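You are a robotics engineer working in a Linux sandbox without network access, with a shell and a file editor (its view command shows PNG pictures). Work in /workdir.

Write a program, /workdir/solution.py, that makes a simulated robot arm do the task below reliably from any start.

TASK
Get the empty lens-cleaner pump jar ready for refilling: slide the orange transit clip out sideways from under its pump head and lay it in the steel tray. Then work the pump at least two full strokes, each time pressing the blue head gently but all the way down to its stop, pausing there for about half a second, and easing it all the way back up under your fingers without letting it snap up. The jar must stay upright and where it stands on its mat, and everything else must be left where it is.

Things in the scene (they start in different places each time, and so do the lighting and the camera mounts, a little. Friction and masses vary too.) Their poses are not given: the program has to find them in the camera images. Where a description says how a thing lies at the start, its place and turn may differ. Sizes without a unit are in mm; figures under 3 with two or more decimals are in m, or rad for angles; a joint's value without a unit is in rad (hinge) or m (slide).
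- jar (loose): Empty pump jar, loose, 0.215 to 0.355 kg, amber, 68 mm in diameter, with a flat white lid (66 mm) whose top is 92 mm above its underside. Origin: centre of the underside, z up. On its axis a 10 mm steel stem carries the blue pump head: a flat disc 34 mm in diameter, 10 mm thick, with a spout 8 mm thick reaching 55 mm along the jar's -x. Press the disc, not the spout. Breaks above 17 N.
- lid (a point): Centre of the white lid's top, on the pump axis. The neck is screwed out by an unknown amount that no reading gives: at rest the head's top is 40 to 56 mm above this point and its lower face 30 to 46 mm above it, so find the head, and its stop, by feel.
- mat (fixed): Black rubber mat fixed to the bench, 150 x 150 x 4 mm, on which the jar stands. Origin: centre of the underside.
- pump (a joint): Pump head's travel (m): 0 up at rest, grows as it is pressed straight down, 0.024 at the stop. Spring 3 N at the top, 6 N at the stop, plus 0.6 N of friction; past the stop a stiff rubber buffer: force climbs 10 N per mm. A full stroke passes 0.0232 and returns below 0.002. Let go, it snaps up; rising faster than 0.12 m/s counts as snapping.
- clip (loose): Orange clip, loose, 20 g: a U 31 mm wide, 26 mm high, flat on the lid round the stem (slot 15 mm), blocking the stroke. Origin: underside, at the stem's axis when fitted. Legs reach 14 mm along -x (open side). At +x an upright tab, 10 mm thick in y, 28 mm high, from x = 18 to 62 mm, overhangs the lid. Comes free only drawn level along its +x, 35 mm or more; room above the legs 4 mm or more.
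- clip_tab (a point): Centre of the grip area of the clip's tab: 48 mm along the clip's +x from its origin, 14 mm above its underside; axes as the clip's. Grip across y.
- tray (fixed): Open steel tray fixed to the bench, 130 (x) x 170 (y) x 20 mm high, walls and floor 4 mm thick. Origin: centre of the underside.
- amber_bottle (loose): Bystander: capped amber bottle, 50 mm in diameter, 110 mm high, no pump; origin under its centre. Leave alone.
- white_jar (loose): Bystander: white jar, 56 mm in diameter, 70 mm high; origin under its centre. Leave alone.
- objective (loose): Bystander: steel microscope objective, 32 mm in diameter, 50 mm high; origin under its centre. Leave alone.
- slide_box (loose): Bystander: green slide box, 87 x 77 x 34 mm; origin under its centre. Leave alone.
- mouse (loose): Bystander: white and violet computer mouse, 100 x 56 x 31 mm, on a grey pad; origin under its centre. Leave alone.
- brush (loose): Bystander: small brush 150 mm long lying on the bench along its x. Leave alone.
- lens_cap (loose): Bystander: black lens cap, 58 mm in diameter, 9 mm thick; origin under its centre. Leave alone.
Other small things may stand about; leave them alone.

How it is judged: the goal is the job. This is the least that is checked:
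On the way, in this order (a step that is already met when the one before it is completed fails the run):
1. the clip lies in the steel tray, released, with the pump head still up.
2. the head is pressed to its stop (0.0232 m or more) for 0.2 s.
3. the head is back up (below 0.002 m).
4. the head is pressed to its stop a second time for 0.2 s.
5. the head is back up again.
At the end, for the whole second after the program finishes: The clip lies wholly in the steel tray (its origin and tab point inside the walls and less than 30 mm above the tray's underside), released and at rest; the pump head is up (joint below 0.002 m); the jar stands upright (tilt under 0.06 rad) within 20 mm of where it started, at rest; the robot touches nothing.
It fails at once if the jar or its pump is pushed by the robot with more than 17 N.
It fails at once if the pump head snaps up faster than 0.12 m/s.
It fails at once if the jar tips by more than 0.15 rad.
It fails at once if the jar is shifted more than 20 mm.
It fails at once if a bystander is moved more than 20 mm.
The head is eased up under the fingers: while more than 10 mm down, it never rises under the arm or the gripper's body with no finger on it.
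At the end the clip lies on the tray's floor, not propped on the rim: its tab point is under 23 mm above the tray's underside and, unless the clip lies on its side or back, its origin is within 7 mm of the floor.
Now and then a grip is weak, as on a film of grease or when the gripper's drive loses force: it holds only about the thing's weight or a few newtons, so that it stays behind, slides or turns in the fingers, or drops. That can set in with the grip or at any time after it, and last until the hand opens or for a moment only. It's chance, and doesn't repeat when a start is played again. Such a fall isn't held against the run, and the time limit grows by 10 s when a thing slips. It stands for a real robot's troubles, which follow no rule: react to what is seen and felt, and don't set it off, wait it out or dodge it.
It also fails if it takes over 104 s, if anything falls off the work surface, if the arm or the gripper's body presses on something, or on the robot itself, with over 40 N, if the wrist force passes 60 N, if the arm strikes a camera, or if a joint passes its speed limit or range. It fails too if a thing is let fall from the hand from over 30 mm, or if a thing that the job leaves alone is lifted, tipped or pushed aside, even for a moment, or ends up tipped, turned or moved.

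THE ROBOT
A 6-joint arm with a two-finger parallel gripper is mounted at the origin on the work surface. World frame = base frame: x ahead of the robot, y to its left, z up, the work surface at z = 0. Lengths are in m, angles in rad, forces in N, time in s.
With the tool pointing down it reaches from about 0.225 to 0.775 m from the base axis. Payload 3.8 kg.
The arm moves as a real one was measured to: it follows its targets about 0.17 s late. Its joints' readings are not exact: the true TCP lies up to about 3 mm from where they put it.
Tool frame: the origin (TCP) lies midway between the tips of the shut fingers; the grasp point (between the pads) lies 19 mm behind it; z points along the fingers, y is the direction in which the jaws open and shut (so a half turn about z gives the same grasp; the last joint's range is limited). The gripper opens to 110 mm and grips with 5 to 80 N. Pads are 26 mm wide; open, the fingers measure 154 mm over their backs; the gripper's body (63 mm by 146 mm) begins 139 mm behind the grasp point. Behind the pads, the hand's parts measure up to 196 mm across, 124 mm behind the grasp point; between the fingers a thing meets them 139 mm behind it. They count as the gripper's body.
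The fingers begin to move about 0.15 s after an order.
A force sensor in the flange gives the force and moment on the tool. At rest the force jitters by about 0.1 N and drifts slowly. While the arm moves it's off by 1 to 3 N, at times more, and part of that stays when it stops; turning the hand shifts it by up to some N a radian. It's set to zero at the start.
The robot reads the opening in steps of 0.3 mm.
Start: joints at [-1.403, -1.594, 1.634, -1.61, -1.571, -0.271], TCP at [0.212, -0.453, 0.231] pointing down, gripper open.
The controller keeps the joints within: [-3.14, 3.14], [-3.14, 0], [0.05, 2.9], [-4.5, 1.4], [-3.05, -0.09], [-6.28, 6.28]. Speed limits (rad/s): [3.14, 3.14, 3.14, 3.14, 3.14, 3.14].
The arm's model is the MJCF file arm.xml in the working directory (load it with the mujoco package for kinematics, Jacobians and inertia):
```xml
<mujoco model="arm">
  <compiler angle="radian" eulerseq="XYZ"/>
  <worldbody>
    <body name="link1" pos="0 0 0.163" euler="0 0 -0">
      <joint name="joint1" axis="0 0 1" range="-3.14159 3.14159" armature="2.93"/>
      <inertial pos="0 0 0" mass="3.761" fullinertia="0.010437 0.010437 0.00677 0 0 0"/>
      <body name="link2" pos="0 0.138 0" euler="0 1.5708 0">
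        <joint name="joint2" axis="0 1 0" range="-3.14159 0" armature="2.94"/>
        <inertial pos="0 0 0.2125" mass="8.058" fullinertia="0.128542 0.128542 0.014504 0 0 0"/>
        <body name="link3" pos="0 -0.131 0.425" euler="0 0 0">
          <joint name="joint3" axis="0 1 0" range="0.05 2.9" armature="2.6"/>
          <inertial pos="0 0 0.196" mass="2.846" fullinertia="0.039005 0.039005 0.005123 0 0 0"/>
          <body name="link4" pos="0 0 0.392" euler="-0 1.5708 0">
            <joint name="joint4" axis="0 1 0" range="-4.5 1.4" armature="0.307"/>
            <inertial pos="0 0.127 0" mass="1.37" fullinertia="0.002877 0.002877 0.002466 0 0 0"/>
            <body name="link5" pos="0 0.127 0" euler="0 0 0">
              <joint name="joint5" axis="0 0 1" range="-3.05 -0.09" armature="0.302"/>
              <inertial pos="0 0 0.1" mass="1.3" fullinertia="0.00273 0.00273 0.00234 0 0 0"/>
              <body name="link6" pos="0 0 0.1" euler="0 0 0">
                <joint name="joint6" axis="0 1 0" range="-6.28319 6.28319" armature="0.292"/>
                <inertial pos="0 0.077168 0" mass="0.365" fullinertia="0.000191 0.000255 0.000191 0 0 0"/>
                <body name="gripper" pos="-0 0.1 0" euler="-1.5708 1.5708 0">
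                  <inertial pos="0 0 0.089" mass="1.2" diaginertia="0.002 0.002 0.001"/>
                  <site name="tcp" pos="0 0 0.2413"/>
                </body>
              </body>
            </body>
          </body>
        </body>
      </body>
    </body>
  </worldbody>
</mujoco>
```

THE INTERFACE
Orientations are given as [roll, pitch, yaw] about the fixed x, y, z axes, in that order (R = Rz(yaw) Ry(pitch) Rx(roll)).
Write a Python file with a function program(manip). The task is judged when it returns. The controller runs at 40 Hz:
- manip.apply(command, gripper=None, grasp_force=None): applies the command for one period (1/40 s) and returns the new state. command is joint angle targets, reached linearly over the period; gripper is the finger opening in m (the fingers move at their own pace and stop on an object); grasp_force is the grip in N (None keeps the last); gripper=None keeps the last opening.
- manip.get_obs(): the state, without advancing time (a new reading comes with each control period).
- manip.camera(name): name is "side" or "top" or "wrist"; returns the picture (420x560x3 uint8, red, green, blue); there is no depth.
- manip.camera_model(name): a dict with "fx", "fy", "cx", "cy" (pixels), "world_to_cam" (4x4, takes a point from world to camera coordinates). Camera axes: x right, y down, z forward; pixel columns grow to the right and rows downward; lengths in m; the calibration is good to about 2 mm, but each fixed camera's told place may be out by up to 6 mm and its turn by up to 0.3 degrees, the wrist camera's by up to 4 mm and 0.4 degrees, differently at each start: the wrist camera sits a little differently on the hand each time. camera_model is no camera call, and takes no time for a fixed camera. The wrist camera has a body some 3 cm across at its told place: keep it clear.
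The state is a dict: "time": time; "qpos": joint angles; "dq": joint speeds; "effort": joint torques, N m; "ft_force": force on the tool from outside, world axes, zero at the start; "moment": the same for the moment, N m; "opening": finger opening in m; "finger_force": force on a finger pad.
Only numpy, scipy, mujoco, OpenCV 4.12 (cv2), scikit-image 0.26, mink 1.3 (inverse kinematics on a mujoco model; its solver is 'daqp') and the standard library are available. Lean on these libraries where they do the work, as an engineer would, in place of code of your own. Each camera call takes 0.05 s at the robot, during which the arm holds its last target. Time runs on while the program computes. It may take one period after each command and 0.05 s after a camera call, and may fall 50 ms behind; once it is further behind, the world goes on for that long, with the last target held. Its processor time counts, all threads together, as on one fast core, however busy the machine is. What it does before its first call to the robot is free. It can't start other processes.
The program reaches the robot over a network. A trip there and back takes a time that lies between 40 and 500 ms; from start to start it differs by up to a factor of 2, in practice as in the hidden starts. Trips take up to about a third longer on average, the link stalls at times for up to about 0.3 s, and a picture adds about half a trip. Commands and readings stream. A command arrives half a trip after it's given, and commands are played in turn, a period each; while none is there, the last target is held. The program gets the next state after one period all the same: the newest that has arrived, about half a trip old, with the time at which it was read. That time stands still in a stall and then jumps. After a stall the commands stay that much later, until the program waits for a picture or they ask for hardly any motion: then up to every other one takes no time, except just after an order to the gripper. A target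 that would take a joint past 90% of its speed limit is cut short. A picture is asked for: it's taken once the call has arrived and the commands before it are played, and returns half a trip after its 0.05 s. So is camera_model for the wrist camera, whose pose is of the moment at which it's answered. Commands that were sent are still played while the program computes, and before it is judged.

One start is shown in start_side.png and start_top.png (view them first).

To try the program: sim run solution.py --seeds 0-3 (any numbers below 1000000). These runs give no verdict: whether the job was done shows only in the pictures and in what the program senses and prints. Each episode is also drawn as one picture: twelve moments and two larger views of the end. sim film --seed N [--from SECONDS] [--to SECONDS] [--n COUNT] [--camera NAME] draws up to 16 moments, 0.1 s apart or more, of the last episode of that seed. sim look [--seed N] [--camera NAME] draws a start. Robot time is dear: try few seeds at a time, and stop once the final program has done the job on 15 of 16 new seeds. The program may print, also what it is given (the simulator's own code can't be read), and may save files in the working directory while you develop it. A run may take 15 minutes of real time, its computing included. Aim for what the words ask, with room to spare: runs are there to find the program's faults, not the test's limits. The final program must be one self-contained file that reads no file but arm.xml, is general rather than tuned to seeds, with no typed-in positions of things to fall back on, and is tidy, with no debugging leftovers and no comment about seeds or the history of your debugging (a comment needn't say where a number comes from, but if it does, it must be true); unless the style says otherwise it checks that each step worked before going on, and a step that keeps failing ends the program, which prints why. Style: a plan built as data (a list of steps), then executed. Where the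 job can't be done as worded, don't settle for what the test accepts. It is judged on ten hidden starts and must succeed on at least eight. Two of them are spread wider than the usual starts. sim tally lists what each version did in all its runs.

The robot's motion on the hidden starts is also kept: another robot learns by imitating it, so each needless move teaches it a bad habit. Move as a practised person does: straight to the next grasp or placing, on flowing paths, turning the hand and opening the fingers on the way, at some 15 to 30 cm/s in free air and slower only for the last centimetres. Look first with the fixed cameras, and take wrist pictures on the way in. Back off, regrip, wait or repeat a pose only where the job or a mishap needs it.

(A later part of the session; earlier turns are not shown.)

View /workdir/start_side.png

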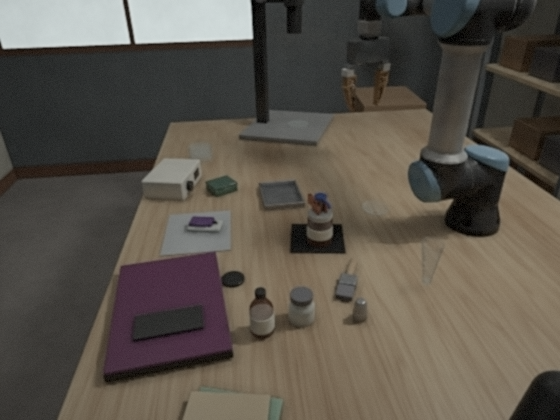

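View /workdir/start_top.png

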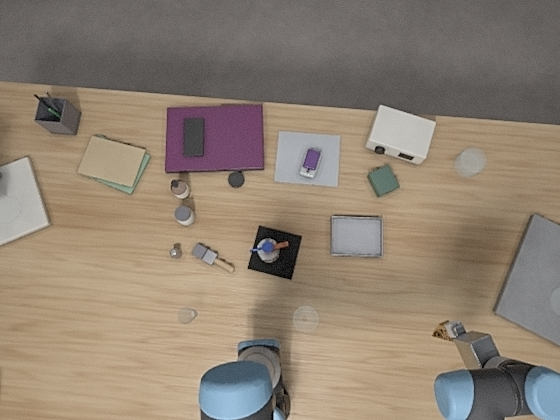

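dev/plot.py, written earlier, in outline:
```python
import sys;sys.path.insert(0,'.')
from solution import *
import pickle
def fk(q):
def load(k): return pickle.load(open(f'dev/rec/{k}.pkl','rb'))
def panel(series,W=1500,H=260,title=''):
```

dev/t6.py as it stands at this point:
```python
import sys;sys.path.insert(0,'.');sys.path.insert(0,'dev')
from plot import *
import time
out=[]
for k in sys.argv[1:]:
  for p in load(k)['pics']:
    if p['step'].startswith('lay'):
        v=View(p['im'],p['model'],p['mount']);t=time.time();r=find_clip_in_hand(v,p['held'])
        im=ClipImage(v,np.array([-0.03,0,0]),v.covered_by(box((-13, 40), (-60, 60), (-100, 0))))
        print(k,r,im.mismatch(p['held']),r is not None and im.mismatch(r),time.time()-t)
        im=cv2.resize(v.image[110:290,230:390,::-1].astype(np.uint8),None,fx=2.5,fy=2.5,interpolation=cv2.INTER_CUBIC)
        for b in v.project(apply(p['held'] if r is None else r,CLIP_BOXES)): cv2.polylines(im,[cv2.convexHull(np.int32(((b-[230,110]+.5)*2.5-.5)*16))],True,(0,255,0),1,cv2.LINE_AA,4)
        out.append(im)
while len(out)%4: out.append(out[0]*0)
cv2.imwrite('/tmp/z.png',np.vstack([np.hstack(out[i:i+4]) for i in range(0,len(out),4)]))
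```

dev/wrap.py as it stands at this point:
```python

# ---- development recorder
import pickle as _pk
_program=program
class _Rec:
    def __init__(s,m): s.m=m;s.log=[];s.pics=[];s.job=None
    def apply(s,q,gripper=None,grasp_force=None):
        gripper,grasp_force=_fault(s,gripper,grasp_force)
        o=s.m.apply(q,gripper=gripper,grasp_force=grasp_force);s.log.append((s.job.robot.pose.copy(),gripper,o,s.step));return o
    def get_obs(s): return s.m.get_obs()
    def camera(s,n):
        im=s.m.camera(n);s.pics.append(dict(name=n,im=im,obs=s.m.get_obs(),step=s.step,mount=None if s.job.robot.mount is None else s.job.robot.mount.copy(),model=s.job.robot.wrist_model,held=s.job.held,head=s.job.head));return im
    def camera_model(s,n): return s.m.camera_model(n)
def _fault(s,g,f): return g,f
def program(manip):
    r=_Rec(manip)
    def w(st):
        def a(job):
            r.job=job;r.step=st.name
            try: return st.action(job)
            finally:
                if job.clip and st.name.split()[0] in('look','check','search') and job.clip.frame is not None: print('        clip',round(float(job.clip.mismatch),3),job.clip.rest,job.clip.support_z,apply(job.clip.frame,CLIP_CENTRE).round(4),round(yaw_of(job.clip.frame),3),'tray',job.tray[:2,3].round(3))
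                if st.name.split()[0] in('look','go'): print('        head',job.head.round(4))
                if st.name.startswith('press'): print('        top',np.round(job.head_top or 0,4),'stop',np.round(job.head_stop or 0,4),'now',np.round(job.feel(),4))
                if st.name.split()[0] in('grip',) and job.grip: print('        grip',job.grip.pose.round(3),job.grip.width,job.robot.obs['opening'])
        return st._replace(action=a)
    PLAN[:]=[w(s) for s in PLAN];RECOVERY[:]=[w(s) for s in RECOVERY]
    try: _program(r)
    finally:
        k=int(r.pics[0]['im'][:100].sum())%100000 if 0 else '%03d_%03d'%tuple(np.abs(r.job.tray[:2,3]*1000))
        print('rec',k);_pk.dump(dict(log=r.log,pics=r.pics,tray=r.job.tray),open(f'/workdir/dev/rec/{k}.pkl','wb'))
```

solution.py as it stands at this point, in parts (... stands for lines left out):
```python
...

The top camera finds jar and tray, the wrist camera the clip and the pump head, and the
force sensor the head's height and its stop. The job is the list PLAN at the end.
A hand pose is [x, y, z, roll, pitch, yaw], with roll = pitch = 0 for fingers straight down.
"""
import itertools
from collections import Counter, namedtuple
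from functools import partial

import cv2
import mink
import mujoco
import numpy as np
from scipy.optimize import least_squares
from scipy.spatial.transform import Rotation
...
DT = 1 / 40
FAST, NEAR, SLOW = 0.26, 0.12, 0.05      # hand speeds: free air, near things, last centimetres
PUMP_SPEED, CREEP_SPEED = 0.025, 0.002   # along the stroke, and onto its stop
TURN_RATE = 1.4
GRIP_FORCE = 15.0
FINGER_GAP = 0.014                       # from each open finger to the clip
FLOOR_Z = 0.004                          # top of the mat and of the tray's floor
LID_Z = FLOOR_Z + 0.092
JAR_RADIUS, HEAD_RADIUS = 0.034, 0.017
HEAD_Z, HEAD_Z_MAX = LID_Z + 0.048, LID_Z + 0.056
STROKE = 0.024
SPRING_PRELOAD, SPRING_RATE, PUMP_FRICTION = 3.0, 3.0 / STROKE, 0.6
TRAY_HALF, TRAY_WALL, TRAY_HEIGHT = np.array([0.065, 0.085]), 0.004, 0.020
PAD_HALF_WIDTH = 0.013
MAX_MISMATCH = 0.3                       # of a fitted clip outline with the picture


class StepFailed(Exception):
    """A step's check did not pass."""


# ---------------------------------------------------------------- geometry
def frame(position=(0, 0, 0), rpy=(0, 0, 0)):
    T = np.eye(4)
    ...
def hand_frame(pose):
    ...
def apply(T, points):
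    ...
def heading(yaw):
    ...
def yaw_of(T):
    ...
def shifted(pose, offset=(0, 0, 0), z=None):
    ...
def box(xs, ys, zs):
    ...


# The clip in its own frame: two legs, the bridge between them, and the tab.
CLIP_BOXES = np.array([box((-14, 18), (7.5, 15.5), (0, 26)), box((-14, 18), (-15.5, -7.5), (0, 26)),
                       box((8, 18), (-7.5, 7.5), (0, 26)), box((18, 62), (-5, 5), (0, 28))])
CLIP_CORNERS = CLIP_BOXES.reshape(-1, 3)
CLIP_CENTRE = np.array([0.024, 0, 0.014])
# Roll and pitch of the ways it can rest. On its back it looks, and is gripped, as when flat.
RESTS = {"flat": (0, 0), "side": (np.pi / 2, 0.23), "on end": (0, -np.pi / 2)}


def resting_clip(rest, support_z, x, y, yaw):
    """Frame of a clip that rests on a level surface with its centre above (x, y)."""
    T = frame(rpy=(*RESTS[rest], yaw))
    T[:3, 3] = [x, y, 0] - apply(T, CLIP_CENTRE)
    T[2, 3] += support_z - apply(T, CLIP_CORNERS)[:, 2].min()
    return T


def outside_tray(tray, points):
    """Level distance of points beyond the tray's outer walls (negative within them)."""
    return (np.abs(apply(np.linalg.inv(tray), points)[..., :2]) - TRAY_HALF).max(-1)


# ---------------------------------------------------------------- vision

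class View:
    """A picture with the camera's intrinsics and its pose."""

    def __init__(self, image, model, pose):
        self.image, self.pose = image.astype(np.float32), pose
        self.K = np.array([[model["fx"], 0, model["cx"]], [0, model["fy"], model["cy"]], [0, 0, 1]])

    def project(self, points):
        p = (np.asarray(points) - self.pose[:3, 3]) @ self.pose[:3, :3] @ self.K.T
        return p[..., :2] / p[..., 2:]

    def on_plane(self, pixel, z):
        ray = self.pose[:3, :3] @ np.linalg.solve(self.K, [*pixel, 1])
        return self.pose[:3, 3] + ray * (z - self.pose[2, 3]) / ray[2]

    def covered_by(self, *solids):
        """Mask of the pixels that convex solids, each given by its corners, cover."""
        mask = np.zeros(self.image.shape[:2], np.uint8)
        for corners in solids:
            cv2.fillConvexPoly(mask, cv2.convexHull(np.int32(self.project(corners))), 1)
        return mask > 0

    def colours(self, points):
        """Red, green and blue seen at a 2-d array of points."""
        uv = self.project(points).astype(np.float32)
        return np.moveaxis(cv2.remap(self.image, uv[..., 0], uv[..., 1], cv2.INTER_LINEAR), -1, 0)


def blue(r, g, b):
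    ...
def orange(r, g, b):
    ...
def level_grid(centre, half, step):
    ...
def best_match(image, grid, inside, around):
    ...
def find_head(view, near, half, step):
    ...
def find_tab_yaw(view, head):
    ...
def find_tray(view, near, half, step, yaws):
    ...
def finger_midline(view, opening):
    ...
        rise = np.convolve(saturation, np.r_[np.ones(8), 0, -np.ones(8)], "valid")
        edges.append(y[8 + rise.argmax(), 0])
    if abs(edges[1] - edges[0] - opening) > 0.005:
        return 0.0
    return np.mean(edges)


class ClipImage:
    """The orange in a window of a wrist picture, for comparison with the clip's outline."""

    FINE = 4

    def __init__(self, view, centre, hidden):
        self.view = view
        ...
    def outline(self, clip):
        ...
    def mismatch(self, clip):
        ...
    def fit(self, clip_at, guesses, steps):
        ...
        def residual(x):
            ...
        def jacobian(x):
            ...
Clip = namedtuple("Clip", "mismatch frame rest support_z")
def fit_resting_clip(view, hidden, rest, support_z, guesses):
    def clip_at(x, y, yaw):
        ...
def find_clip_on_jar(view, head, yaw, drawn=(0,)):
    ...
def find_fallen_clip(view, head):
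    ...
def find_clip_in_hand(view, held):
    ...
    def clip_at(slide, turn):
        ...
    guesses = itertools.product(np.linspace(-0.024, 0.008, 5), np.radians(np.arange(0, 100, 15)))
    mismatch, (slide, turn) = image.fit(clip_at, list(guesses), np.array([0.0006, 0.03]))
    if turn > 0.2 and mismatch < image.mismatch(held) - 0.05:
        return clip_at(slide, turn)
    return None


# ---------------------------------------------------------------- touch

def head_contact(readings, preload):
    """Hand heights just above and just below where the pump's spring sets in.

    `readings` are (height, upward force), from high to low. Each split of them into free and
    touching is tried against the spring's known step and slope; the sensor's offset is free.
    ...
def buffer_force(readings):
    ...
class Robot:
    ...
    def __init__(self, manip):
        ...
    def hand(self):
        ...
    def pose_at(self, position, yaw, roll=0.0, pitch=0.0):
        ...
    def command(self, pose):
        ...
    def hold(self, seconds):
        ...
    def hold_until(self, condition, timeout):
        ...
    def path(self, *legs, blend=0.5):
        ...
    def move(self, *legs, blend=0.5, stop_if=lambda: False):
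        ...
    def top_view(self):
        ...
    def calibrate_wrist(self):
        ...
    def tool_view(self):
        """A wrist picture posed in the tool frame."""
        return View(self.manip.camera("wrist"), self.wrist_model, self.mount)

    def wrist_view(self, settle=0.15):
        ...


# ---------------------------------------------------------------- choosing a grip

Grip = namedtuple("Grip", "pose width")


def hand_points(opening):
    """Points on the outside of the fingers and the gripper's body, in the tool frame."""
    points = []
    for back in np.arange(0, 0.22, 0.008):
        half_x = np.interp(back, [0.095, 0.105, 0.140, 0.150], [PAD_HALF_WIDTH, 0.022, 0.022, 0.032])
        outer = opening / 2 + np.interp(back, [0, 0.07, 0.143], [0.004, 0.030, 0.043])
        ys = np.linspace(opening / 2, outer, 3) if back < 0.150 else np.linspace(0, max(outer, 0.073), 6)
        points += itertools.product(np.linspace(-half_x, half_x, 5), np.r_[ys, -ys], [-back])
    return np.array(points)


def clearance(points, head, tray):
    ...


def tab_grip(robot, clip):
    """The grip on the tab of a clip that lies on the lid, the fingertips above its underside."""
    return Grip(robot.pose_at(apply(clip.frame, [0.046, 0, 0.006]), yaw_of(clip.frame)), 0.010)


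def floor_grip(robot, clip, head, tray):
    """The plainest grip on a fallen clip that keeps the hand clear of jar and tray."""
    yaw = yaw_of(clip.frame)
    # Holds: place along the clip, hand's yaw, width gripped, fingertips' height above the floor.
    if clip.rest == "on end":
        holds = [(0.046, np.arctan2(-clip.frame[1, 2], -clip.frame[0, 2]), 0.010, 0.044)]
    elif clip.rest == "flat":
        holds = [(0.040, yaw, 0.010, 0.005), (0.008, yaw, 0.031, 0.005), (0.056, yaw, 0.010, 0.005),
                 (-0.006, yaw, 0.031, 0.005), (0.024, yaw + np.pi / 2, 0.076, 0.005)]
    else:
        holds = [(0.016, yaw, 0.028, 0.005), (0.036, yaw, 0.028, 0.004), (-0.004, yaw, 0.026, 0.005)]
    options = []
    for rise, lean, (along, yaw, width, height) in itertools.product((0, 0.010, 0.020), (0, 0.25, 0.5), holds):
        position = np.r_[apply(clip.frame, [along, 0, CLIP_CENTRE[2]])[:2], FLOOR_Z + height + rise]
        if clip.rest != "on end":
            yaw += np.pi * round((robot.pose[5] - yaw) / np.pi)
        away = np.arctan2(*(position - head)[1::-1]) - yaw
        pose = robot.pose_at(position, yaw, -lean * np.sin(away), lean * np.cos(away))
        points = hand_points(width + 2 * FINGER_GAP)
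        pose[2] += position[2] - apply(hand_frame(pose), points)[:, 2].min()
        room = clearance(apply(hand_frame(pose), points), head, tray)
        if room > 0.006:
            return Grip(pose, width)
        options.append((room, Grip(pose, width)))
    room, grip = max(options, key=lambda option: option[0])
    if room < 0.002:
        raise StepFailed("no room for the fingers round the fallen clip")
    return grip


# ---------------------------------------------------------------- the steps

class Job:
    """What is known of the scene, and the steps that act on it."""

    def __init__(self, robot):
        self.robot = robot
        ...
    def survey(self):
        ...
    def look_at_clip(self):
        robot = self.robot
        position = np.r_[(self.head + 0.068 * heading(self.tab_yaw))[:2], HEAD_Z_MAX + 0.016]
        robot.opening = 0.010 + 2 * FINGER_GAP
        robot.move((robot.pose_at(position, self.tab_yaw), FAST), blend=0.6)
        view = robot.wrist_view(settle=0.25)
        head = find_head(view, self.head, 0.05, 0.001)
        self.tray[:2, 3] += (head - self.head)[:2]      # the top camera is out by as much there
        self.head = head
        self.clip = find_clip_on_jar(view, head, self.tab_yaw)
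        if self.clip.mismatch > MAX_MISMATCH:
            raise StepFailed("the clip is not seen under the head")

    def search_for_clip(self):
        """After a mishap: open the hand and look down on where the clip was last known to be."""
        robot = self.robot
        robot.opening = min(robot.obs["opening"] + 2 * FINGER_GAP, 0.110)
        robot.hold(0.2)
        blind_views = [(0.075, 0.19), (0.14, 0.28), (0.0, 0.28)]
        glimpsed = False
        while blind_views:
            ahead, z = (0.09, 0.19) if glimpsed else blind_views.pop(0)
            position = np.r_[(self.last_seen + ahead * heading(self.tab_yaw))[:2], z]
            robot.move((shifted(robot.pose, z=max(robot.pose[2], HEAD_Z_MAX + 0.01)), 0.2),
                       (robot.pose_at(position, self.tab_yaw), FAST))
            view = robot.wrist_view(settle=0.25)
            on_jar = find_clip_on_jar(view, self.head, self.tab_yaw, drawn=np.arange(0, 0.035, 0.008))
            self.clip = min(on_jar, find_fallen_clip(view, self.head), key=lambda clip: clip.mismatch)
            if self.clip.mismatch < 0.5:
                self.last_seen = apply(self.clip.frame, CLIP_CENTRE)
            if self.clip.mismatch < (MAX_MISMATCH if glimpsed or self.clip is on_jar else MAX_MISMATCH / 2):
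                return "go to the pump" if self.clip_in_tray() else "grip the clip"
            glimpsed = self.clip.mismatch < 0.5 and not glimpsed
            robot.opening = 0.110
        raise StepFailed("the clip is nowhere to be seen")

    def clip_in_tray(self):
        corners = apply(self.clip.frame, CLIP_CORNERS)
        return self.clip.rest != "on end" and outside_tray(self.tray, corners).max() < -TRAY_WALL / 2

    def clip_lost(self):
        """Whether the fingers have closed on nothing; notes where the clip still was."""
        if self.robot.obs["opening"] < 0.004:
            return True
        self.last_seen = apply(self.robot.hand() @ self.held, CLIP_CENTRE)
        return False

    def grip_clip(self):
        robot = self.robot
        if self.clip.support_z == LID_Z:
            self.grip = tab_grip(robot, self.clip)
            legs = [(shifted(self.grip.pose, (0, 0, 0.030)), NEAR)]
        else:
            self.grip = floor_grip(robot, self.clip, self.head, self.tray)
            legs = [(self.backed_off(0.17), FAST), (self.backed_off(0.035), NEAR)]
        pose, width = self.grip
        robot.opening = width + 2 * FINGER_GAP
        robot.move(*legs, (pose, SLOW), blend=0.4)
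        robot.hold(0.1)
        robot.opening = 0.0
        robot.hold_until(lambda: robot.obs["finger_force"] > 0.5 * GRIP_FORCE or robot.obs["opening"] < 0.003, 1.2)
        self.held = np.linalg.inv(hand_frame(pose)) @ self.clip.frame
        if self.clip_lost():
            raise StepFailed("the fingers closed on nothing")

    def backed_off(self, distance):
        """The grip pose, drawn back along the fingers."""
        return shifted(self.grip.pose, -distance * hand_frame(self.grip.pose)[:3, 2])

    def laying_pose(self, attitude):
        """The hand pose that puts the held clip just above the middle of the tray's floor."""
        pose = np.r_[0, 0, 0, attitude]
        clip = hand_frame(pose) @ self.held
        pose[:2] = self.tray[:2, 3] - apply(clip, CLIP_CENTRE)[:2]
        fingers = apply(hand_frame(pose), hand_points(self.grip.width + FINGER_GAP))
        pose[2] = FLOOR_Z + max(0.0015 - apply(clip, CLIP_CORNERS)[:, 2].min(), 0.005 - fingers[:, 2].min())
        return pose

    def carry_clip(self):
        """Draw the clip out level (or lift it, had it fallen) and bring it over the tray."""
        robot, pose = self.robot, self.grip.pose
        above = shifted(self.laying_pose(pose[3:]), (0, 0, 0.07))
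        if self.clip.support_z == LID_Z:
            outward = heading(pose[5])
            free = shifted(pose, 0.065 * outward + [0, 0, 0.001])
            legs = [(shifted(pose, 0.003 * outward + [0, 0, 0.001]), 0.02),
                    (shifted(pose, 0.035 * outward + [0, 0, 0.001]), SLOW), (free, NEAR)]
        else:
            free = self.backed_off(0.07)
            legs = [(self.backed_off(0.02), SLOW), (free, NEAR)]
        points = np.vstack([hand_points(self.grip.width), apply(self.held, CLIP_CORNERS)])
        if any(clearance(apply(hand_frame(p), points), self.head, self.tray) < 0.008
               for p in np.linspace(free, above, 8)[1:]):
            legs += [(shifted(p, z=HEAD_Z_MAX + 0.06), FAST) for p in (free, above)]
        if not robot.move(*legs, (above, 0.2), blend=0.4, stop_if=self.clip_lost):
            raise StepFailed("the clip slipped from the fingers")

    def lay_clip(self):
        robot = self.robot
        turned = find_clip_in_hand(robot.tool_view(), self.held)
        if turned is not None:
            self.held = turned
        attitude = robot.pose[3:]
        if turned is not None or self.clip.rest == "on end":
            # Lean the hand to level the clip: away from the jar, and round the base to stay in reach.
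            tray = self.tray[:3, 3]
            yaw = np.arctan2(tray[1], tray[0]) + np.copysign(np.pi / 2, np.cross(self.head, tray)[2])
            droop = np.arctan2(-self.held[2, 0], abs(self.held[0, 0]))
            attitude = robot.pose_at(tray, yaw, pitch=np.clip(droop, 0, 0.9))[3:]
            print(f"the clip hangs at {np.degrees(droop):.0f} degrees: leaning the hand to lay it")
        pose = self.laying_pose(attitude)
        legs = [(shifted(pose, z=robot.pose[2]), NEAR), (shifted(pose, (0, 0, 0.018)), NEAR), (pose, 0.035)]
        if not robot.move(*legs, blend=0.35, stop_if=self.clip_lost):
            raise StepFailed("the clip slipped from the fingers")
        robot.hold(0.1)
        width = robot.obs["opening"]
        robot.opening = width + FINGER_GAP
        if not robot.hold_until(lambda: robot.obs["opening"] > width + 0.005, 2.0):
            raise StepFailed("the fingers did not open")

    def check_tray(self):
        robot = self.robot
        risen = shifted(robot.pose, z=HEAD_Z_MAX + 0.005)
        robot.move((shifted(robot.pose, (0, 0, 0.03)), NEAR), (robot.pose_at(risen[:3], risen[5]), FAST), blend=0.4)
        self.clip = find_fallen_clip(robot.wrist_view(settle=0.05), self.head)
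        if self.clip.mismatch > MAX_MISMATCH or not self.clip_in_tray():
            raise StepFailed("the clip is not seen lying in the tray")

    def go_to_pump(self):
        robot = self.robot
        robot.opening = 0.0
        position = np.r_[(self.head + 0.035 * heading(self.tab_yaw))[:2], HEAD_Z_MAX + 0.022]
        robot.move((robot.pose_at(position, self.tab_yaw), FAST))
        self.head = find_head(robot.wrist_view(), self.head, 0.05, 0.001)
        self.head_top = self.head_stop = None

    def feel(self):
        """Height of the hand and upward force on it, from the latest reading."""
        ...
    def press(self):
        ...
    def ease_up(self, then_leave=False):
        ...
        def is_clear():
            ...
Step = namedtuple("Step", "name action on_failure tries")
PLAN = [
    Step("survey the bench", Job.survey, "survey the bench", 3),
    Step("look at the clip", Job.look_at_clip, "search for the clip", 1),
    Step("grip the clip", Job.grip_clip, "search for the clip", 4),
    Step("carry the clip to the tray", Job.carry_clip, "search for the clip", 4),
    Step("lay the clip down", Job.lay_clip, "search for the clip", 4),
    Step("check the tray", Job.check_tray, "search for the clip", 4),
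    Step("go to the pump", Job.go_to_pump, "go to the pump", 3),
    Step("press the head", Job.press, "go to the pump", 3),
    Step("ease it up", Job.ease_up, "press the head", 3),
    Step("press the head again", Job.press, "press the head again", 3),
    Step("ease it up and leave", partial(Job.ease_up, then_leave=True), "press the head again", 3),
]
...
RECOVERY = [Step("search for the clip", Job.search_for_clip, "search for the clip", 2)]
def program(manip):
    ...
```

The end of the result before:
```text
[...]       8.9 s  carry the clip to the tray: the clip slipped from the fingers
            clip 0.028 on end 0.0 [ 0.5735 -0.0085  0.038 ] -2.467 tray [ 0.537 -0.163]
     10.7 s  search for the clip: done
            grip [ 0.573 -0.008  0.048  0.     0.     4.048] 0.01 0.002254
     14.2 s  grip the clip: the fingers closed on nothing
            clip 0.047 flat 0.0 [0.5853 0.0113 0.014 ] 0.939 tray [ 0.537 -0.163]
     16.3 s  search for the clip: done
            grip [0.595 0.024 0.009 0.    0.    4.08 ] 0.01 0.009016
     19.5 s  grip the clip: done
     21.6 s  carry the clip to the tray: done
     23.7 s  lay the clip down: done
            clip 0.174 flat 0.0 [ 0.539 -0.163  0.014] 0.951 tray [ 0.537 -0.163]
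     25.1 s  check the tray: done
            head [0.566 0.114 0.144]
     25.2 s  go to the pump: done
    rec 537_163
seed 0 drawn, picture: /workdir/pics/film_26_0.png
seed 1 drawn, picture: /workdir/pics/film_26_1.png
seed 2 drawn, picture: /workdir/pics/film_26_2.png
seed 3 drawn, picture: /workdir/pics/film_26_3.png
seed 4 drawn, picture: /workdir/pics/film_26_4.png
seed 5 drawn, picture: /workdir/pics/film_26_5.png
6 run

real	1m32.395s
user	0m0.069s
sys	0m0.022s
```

```bash
cd /workdir; mkdir -p dev/keep; for k in 512_356 537_163 563_219 479_373 514_257 532_175; do cp dev/rec/$k.pkl dev/rec/f1_$k.pkl; done; cat > dev/t7.py <<'E'
import sys;sys.path.insert(0,'.');sys.path.insert(0,'dev')
from plot import *
def hand(q):
    fk(q);T=frame(d.site_xpos[0]);T[:3,:3]=d.site_xmat[0].reshape(3,3);return T
if __name__=='__main__':
  out=[]
  for k in sys.argv[1:]:
    for p in load(k)['pics']:
      if p['step'].startswith(('search','check')):
        v=View(p['im'],p['model'],hand(p['obs']['qpos'])@p['mount']);c=find_fallen_clip(v,p['head'])
        u=np.clip(v.project(apply(c.frame,CLIP_CENTRE)).astype(int)-65,0,[430,290])
        im=cv2.resize(v.image[u[1]:u[1]+130,u[0]:u[0]+130,::-1].astype(np.uint8),None,fx=3,fy=3,interpolation=cv2.INTER_CUBIC)
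        for b in v.project(apply(c.frame,CLIP_BOXES)): cv2.polylines(im,[cv2.convexHull(np.int32(((b-u+.5)*3-.5)*16))],True,(0,255,0),1,cv2.LINE_AA,4)
        cv2.putText(im,f'{k} {c.rest} {c.mismatch:.3f}',(5,15),0,.5,(255,255,255));out.append(im)
  while len(out)%4: out.append(out[0]*0)
  cv2.imwrite('/tmp/z.png',np.vstack([np.hstack(out[i:i+4]) for i in range(0,len(out),4)]))
E
python dev/t7.py f1_512_356 f1_537_163 f1_514_257 f1_563_219; sim film --seed 5 --from 8 --to 15 --n 16 --camera wrist;  sim film --seed 0 --from 6.8 --to 10 --n 12 --camera wrist
```

View /tmp/z.png

```text
picture: /workdir/pics/part_1_5.png
picture: /workdir/pics/part_2_0.png
```

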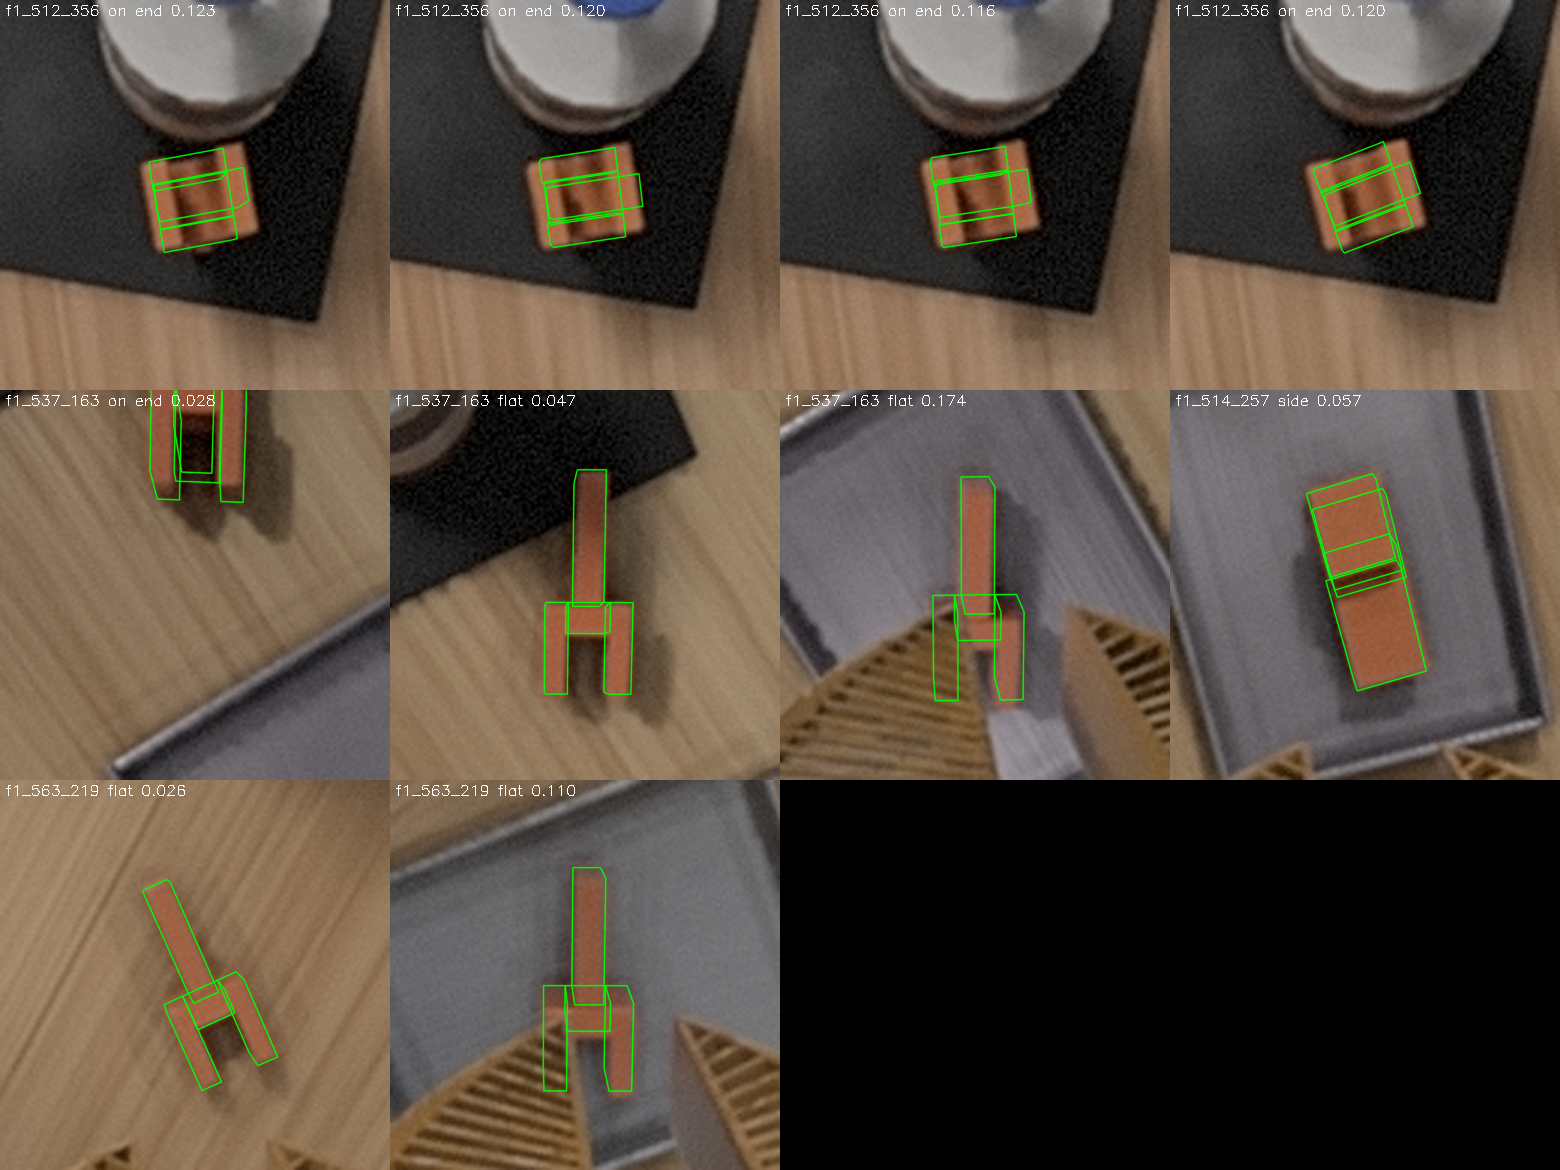

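```bash
cd /workdir; cp solution.py dev/v2.py; python - <<'E'
s=open('solution.py').read()
def rep(a,b):
    global s
    assert s.count(a)==1,(s.count(a),a)
    s=s.replace(a,b)
def between(a,b,new):
    global s
    i=s.index(a);j=s.index(b,i);s=s[:i]+new+s[j:]
rep("MAX_MISMATCH = 0.3                       # of a fitted clip outline with the picture\n",
"MAX_LEAN = 0.9\nGOOD_FIT, POOR_FIT = 0.12, 0.3           # mismatch of a fitted clip outline with the pictures\n")
between("# Roll and pitch of the ways","def resting_clip",'''# Roll and pitch when it rests flat (or on its back, which looks the same), on a side, on legs, on tab.
FLAT = (0, 0)
RESTS = [FLAT, (np.pi / 2, 0.23), (0, -np.pi / 2), (0, np.pi / 2)]


''')
rep("rpy=(*RESTS[rest], yaw)","rpy=(*rest, yaw)")
rep('''    def __init__(self, image, model, pose):
        self.image, self.pose = image.astype(np.float32), pose
''','''    def __init__(self, image, model, pose):
        self.image, self.pose = image.astype(np.float32), pose
        self.clear_rows = len(image)        # below these the fingers are in the way
''')
between("    def covered_by","    def colours",'''    def shows(self, points):
        pixels = self.project(points)
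        return np.all((pixels > 0) & (pixels < [self.image.shape[1], self.clear_rows]))

    def hidden(self, solids):
        """Mask of what the fingers and some convex solids, each given by its corners, hide."""
        mask = np.zeros(self.image.shape[:2], np.uint8)
        mask[self.clear_rows:] = 1
        for corners in solids:
            cv2.fillConvexPoly(mask, cv2.convexHull(np.int32(self.project(corners))), 1)
        return mask > 0

''')
between("class ClipImage","# ---------------------------------------------------------------- touch",'''class ClipWindow:
    """The orange round a point of a wrist picture, for comparison with the clip's outline."""

    FINE = 4

    def __init__(self, view, centre, solids=()):
        self.view = view
        half = 0.062 * view.K[0, 0] / np.linalg.norm(centre - view.pose[:3, 3])
        size = np.array(view.image.shape[1::-1])
        self.low = np.clip(view.project(centre) - half, 0, size - 8).astype(int)
        high = np.clip(view.project(centre) + half, self.low + 8, size).astype(int)
        window = np.s_[self.low[1]:high[1], self.low[0]:high[0]]
        rgb = np.moveaxis(cv2.GaussianBlur(view.image[window], (0, 0), 0.7), -1, 0)
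        self.visible = (cv2.dilate(blue(*rgb), np.ones((5, 5))) < 0.4) & ~view.hidden(solids)[window]
        self.seen = cv2.GaussianBlur(orange(*rgb), (0, 0), 1.0)[self.visible]

    def drawn(self, clip):
        """What `seen` would be for a clip with this frame."""
        canvas = np.zeros(np.multiply(self.visible.shape, self.FINE), np.uint8)
        for corners in (self.view.project(apply(clip, CLIP_BOXES)) - self.low + 0.5) * self.FINE - 0.5:
            cv2.fillConvexPoly(canvas, cv2.convexHull(np.int32(corners * 16)), 255, shift=4)
        coarse = cv2.resize(canvas, self.visible.shape[::-1], interpolation=cv2.INTER_AREA)
        return cv2.GaussianBlur(np.float32(coarse) / 255, (0, 0), 1.0)[self.visible]


def mismatch(windows, clip):
    """0 where the clip's outline and the orange agree, 1 where they have nothing in common."""
    drawn, seen = np.hstack([w.drawn(clip) for w in windows]), np.hstack([w.seen for w in windows])
    return (np.sum((drawn - seen) ** 2) + 10) / (np.sum(drawn ** 2) + np.sum(seen ** 2) + 10)


def fit_outline(windows, clip_at, guesses, steps):
    """Refine the best of the guesses at clip_at's arguments; returns the mismatch and the frame."""
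    start = np.array(min(guesses, key=lambda guess: mismatch(windows, clip_at(*guess))))

    def residual(x):
        clip = clip_at(*(start + x * steps))
        return np.hstack([w.drawn(clip) - w.seen for w in windows] + [0.01 * x])

    def jacobian(x):
        return np.stack([(residual(x + e) - residual(x - e)) / 2 for e in np.eye(len(x))], 1)

    result = least_squares(residual, np.zeros(len(start)), jacobian, method="lm", max_nfev=8, ftol=0.01)
    clip = clip_at(*(start + result.x * steps))
    return mismatch(windows, clip), clip


Clip = namedtuple("Clip", "mismatch frame on_lid")


def fit_clip(views, rest, on_lid, guesses, solids=()):
    """Fit (x, y, yaw) of a resting clip; with two views also its height and tilt, as it may lean."""
    clip_at = partial(resting_clip, rest, LID_Z if on_lid else 0.0)
    centre = apply(clip_at(*np.mean(guesses, 0)), CLIP_CENTRE)
    windows = [ClipWindow(view, centre, solids) for view in views]
    error, clip = fit_outline(windows, clip_at, guesses, [0.0006, 0.0006, 0.02])
    if len(views) > 1:
        def moved(*change):
            return clip @ frame(CLIP_CENTRE + change[:3], change[3:]) @ frame(-CLIP_CENTRE)

        free_error, free = fit_outline(windows, moved, [np.zeros(6)], [0.001] * 3 + [0.05] * 3)
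        if free_error < error - 0.02 and apply(free, CLIP_CORNERS)[:, 2].min() > -0.006:
            return Clip(free_error + 0.02, free, on_lid)
    return Clip(error, clip, on_lid)


def find_clip_on_jar(views, head, yaw, drawn=(0,)):
    """The clip on the lid, its tab towards roughly `yaw`, drawn out by about one of the given lengths."""
    guesses = [(*(head + (CLIP_CENTRE[0] + length) * heading(a))[:2], a)
               for a in yaw + np.linspace(-0.3, 0.3, 9) for length in drawn]
    return fit_clip(views, FLAT, True, guesses)


def find_fallen_clip(views, head):
    """The clip on the bench, on the mat or in the tray, in the rest that fits the pictures best."""
    rim = [*head[:2], 0] + JAR_RADIUS * heading(np.linspace(0, 2 * np.pi, 24))
    jar = [np.vstack([rim, rim + [0, 0, LID_Z]])]
    view = views[-1]
    mask = (orange(*np.moveaxis(cv2.GaussianBlur(view.image, (0, 0), 1.0), -1, 0)) > 0.7) & ~view.hidden(jar)
    count, _, stats, centres = cv2.connectedComponentsWithStats(cv2.dilate(np.uint8(mask), np.ones((5, 5))))
    areas = stats[:, cv2.CC_STAT_AREA]
    blobs = sorted((i for i in range(1, count) if areas[i] > 250), key=lambda i: -areas[i])[:3]
    best = Clip(1.0, None, False)
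    for blob, rest in itertools.product(blobs, RESTS):
        centre = view.on_plane(centres[blob], apply(resting_clip(rest, 0, 0, 0, 0), CLIP_CENTRE)[2])
        guesses = [(*(centre + 0.004 * heading(a))[:2], a) for a in np.radians(np.arange(0, 360, 20))]
        best = min(best, fit_clip(views, rest, False, guesses, jar), key=lambda clip: clip.mismatch)
        if best.mismatch < GOOD_FIT / 2 and is_level(best.frame):
            break
    return best


def find_clip_in_hand(view, held):
    """The clip's frame in the tool frame: `held`, unless it is seen to have turned or slid."""
    pivot = frame([0, 0, -0.010])

    def clip_at(slide, turn):
        return pivot @ frame(rpy=(0, turn, 0)) @ frame([slide, 0, 0]) @ np.linalg.inv(pivot) @ held

    windows = [ClipWindow(view, np.array([-0.03, 0, 0]))]
    guesses = itertools.product(np.linspace(-0.024, 0.008, 5), np.radians(np.arange(0, 100, 15)))
    error, clip = fit_outline(windows, clip_at, guesses, [0.0006, 0.03])
    return clip if error < min(mismatch(windows, held) - 0.05, POOR_FIT) else held


''')
rep('''def outside_tray(''','''def is_level(clip):
    """Whether a clip with this frame lies rather than stands."""
    return abs(clip[2, 0]) < 0.4


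def outside_tray(''')
rep('''        return View(self.manip.camera("wrist"), self.wrist_model, self.mount)
''','''        view = View(self.manip.camera("wrist"), self.wrist_model, self.mount)
        view.clear_rows = int(view.project([-PAD_HALF_WIDTH, 0, 0])[1])
        return view
''')
between("def floor_grip","# ---------------------------------------------------------------- the steps",'''def floor_grip(robot, clip, head, tray):
    """The plainest grip on a fallen clip that keeps the hand clear of floor, jar and tray."""
    steep = abs(clip.frame[2, 0]) > 0.7
    places = (0.040, 0.008, 0.054, -0.004)
    if steep:
        places = (0.052, 0.042) if clip.frame[2, 0] > 0 else (-0.002, 0.008)
    holds = [(1, x, 0.010 if x > 0.035 else 0.031) for x in places] + [(2, x, 0.028) for x in places]
    holds.append((0, CLIP_CENTRE[0], 0.076))
    # A standing clip is taken with the hand leaning back, so that leaning it forward lays the clip level.
    pitches = (-0.45, -0.2, -0.7) if steep else (0, 0.25, -0.25, 0.5, -0.5)
    best_room, best = 0.002, None
    for rise, pitch, (axis, x, width), sign in itertools.product((0, 0.008, 0.016), pitches, holds, (1, -1)):
        jaws = sign * clip.frame[:3, axis]
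        yaw = np.arctan2(jaws[0], -jaws[1])
        if abs(jaws[2]) > 0.5 or (axis and not steep and heading(yaw) @ clip.frame[:3, 0] < 0):
            continue
        pose = robot.pose_at(apply(clip.frame, [x, 0, CLIP_CENTRE[2]]), yaw, -np.arcsin(jaws[2]), pitch)
        fingers = hand_frame(pose)[:3, 2]
        points = apply(hand_frame(pose), hand_points(width + 2 * FINGER_GAP))
        reach = min(0.009, (FLOOR_Z + 0.005 - points[:, 2].min()) / fingers[2]) - rise
        room = clearance(points + reach * fingers, head, tray)
        if reach > -0.008 and room > best_room:
            best_room, best = room, Grip(shifted(pose, reach * fingers), width)
            if room > 0.007:
                break
    if best is None:
        raise StepFailed("no room for the fingers round the fallen clip")
    return best


''')
rep("def hand_points(","@cache\ndef hand_points(")
rep("from functools import partial","from functools import cache, partial")
rep("find_clip_on_jar(view, head, self.tab_yaw)\n        if self.clip.mismatch > MAX_MISMATCH","find_clip_on_jar([view], head, self.tab_yaw)\n        if self.clip.mismatch > POOR_FIT")
between("    def search_for_clip","    def clip_lost",'''    def look_down_on(self, point, ahead, aside, z):
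        """A wrist picture from above the pump's height, the hand some way from a point."""
        robot = self.robot
        position = point + ahead * heading(self.tab_yaw) + aside * heading(self.tab_yaw + np.pi / 2)
        robot.move((shifted(robot.pose, z=max(robot.pose[2], HEAD_Z_MAX + 0.01)), 0.2),
                   (robot.pose_at([*position[:2], z], self.tab_yaw), FAST))
        return robot.wrist_view(settle=0.25)

    def locate_clip(self, views):
        """Find the clip on the jar or fallen; returns whether the pictures leave no doubt."""
        self.clip = find_clip_on_jar(views, self.head, self.tab_yaw, drawn=np.arange(0, 0.035, 0.008))
        if self.clip.mismatch > GOOD_FIT:
            self.clip = min(self.clip, find_fallen_clip(views, self.head), key=lambda clip: clip.mismatch)
        return (self.clip.mismatch < GOOD_FIT and is_level(self.clip.frame)
                and views[-1].shows(apply(self.clip.frame, CLIP_CORNERS)))

    def search_for_clip(self):
        """After a mishap: open the hand and look where the clip last was, if in doubt from two sides."""
        robot = self.robot
        robot.opening = min(robot.obs["opening"] + 2 * FINGER_GAP, 0.110)
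        robot.hold(0.2)
        for ahead, z in ((0.07, 0.19), (0.22, 0.28), (-0.05, 0.28)):
            view = self.look_down_on(self.last_seen, ahead, 0, z)
            if not self.locate_clip([view]) and self.clip.mismatch < 0.6:
                centre = apply(self.clip.frame, CLIP_CENTRE)
                if not view.shows(apply(self.clip.frame, CLIP_CORNERS)):
                    view = self.look_down_on(centre, 0.09, 0, 0.19)
                aside = np.copysign(0.12, -centre @ heading(self.tab_yaw + np.pi / 2))
                self.locate_clip([view, self.look_down_on(centre, 0.14, aside, 0.17)])
            if self.clip.mismatch < POOR_FIT:
                self.last_seen = apply(self.clip.frame, CLIP_CENTRE)
                return "go to the pump" if self.clip_in_tray() else "grip the clip"
        raise StepFailed("the clip is nowhere to be seen")

    def clip_in_tray(self):
        corners = apply(self.clip.frame, CLIP_CORNERS)
        return is_level(self.clip.frame) and outside_tray(self.tray, corners).max() < -TRAY_WALL / 2

''')
between("    def grip_clip","    def go_to_pump",'''    def grip_clip(self):
        robot = self.robot
        if self.clip.on_lid:
            self.grip = tab_grip(robot, self.clip)
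            legs = [(self.backed_off(0.030), NEAR)]
        else:
            self.grip = floor_grip(robot, self.clip, self.head, self.tray)
            legs = [(self.backed_off(0.15), FAST), (self.backed_off(0.035), NEAR)]
        pose, width = self.grip
        robot.opening = width + 2 * FINGER_GAP
        if self.clip.on_lid or self.clip.mismatch < GOOD_FIT:
            robot.move(*legs, (pose, SLOW), blend=0.4)
        else:
            robot.move(*legs, blend=0.4)
            robot.hold(0.4)
            unloaded = self.feel()[1]
            if not robot.move((pose, 0.006), stop_if=lambda: self.feel()[1] > unloaded + 5):
                robot.move((self.backed_off(0.035), SLOW), blend=0.2)
                raise StepFailed("the fingers met something on the way down")
        robot.hold(0.1)
        robot.opening = 0.0
        robot.hold_until(lambda: robot.obs["finger_force"] > 0.5 * GRIP_FORCE or robot.obs["opening"] < 0.003, 1.2)
        self.held = np.linalg.inv(hand_frame(pose)) @ self.clip.frame
        if self.clip_lost():
            raise StepFailed("the fingers closed on nothing")

    def backed_off(self, distance):
        """The grip pose, drawn back along the fingers."""
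        return shifted(self.grip.pose, -distance * hand_frame(self.grip.pose)[:3, 2])

    def laying_pose(self):
        """The hand pose that puts the held clip, level, just above the middle of the tray's floor."""
        tray, along = self.tray[:3, 3], self.held[:3, 0]
        pitch, yaw = self.grip.pose[4:]
        if abs(along[1]) < 0.7:
            pitch = np.clip(np.arctan(-along[2] / along[0]), -MAX_LEAN, MAX_LEAN)
        if abs(pitch) > 0.3:        # lean away from the jar, and round the base to stay within reach
            yaw = np.arctan2(tray[1], tray[0]) + np.copysign(np.pi / 2, pitch * np.cross(self.head, tray)[2])
        attitude = self.robot.pose_at(tray, yaw, pitch=pitch)[3:]
        hand = hand_frame(np.r_[0, 0, 0, attitude])
        clip_low = apply(hand @ self.held, CLIP_CORNERS)[:, 2].min()
        hand_low = apply(hand, hand_points(self.grip.width + FINGER_GAP))[:, 2].min()
        return np.r_[(tray - apply(hand @ self.held, CLIP_CENTRE))[:2],
                     FLOOR_Z + max(0.0015 - clip_low, 0.005 - hand_low), attitude]

    def carry_clip(self):
        """Draw the clip out level (or lift it, had it fallen) and bring it over the tray."""
        robot, pose = self.robot, self.grip.pose
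        above = shifted(self.laying_pose(), (0, 0, 0.07))
        if self.clip.on_lid:
            lifted, outward = shifted(pose, (0, 0, 0.001)), heading(pose[5])
            free = shifted(lifted, 0.065 * outward)
            legs = [(shifted(lifted, 0.003 * outward), 0.02), (shifted(lifted, 0.035 * outward), SLOW), (free, NEAR)]
        else:
            free = self.backed_off(0.07)
            legs = [(self.backed_off(0.02), SLOW), (free, NEAR)]
        points = np.vstack([hand_points(self.grip.width), apply(self.held, CLIP_CORNERS)])
        if any(clearance(apply(hand_frame(p), points), self.head, self.tray) < 0.008
               for p in np.linspace(free, above, 16)[1:]):
            legs += [(shifted(p, z=HEAD_Z_MAX + 0.08), FAST) for p in (free, above)]
        if not robot.move(*legs, (above, 0.2), blend=0.4, stop_if=self.clip_lost):
            raise StepFailed("the clip slipped from the fingers")

    def lay_clip(self):
        robot = self.robot
        self.held = find_clip_in_hand(robot.tool_view(), self.held)
        pose = self.laying_pose()
        legs = [(shifted(pose, z=robot.pose[2]), NEAR), (shifted(pose, (0, 0, 0.018)), NEAR), (pose, 0.035)]
        if not robot.move(*legs, blend=0.35, stop_if=self.clip_lost):
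            raise StepFailed("the clip slipped from the fingers")
        robot.hold(0.1)
        width = robot.obs["opening"]
        robot.opening = width + FINGER_GAP
        if not robot.hold_until(lambda: robot.obs["opening"] > width + 0.005, 2.0):
            raise StepFailed("the fingers did not open")

    def check_tray(self):
        robot = self.robot
        yaw = robot.pose[5]
        risen = robot.pose_at([*(self.tray[:3, 3] + 0.025 * heading(yaw))[:2], HEAD_Z_MAX + 0.005], yaw)
        robot.move((shifted(robot.pose, (0, 0, 0.04)), NEAR), (risen, FAST), blend=0.4)
        self.clip = find_fallen_clip([robot.wrist_view(settle=0.05)], self.head)
        if self.clip.mismatch > POOR_FIT or not self.clip_in_tray():
            raise StepFailed("the clip is not seen lying in the tray")

''')
rep('''        self.tray[:2, 3] += (head''','''        self.tray[:2, 3] += (head''')
open('solution.py','w').write(s)
w=open('dev/wrap.py').read()
w=w.replace("job.clip.rest,job.clip.support_z,","job.clip.on_lid,'up',job.clip.frame[2,:3].round(2),")
w=w.replace("                if st.name.split()[0] in('grip',)","                if st.name.startswith('lay'): print('        held x',job.held[:3,0].round(2),job.held[:3,3].round(3),'pose',job.robot.pose.round(3))\n                if st.name.split()[0] in('grip',)")
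open('dev/wrap.py','w').write(w)
E
sed -i 's/find_fallen_clip(v,p/find_fallen_clip([v],p/; s/{c.rest}/{c.frame[2,:3].round(1)}/; s/@p\[.mount.\]);c=/@p["mount"]);v.clear_rows=231;c=/' dev/t7.py; python dev/t7.py f1_512_356 f1_537_163 f1_514_257 f1_563_219
cat > dev/t8.py <<'E'
import sys;sys.path.insert(0,'.')
from solution import *
import time
class M:
    def get_obs(s): return {'qpos':np.array([-0.06,-1.39,1.57,-1.75,-1.5708,-1.77])}
r=Robot(M());head=np.array([.55,.1,.144]);tray=frame([.52,-.2,0]);rng=np.random.default_rng(0)
pts=np.vstack([CLIP_CORNERS,(CLIP_CORNERS[:,None]+CLIP_CORNERS[None]).reshape(-1,3)/2])
for where in('jar','tray'):
  for rest in RESTS:
    n=ok=0;t=time.time();lean=0
    while n<100:
        a=rng.uniform(0,6.28)
        c=head+rng.uniform(.045,.09)*heading(a) if where=='jar' else tray[:3,3]+rng.uniform(-.13,.13,3)
        T=resting_clip(rest,0,c[0],c[1],rng.uniform(0,6.28))
        if not 0<clearance(apply(T,pts),head,tray)<0.03: continue
        n+=1
        try: g=floor_grip(r,Clip(0,T,False),head,tray);ok+=1;lean+=g.pose[4]!=0
        except StepFailed: pass
    print(where,np.round(rest,2),ok,lean,(time.time()-t)/n)
E
python dev/t8.py
```

View /tmp/z.png

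```text
jar [0 0] 100 0 0.002802131175994873
jar [1.57 0.23] 94 26 0.013016655445098876
jar [ 0.   -1.57] 100 100 0.01089484453201294
jar [0.   1.57] 98 98 0.016047055721282958
tray [0 0] 99 9 0.009362530708312989
tray [1.57 0.23] 100 4 0.007409510612487793
tray [ 0.   -1.57] 100 100 0.0019906830787658693
tray [0.   1.57] 100 100 0.0020086193084716797
```

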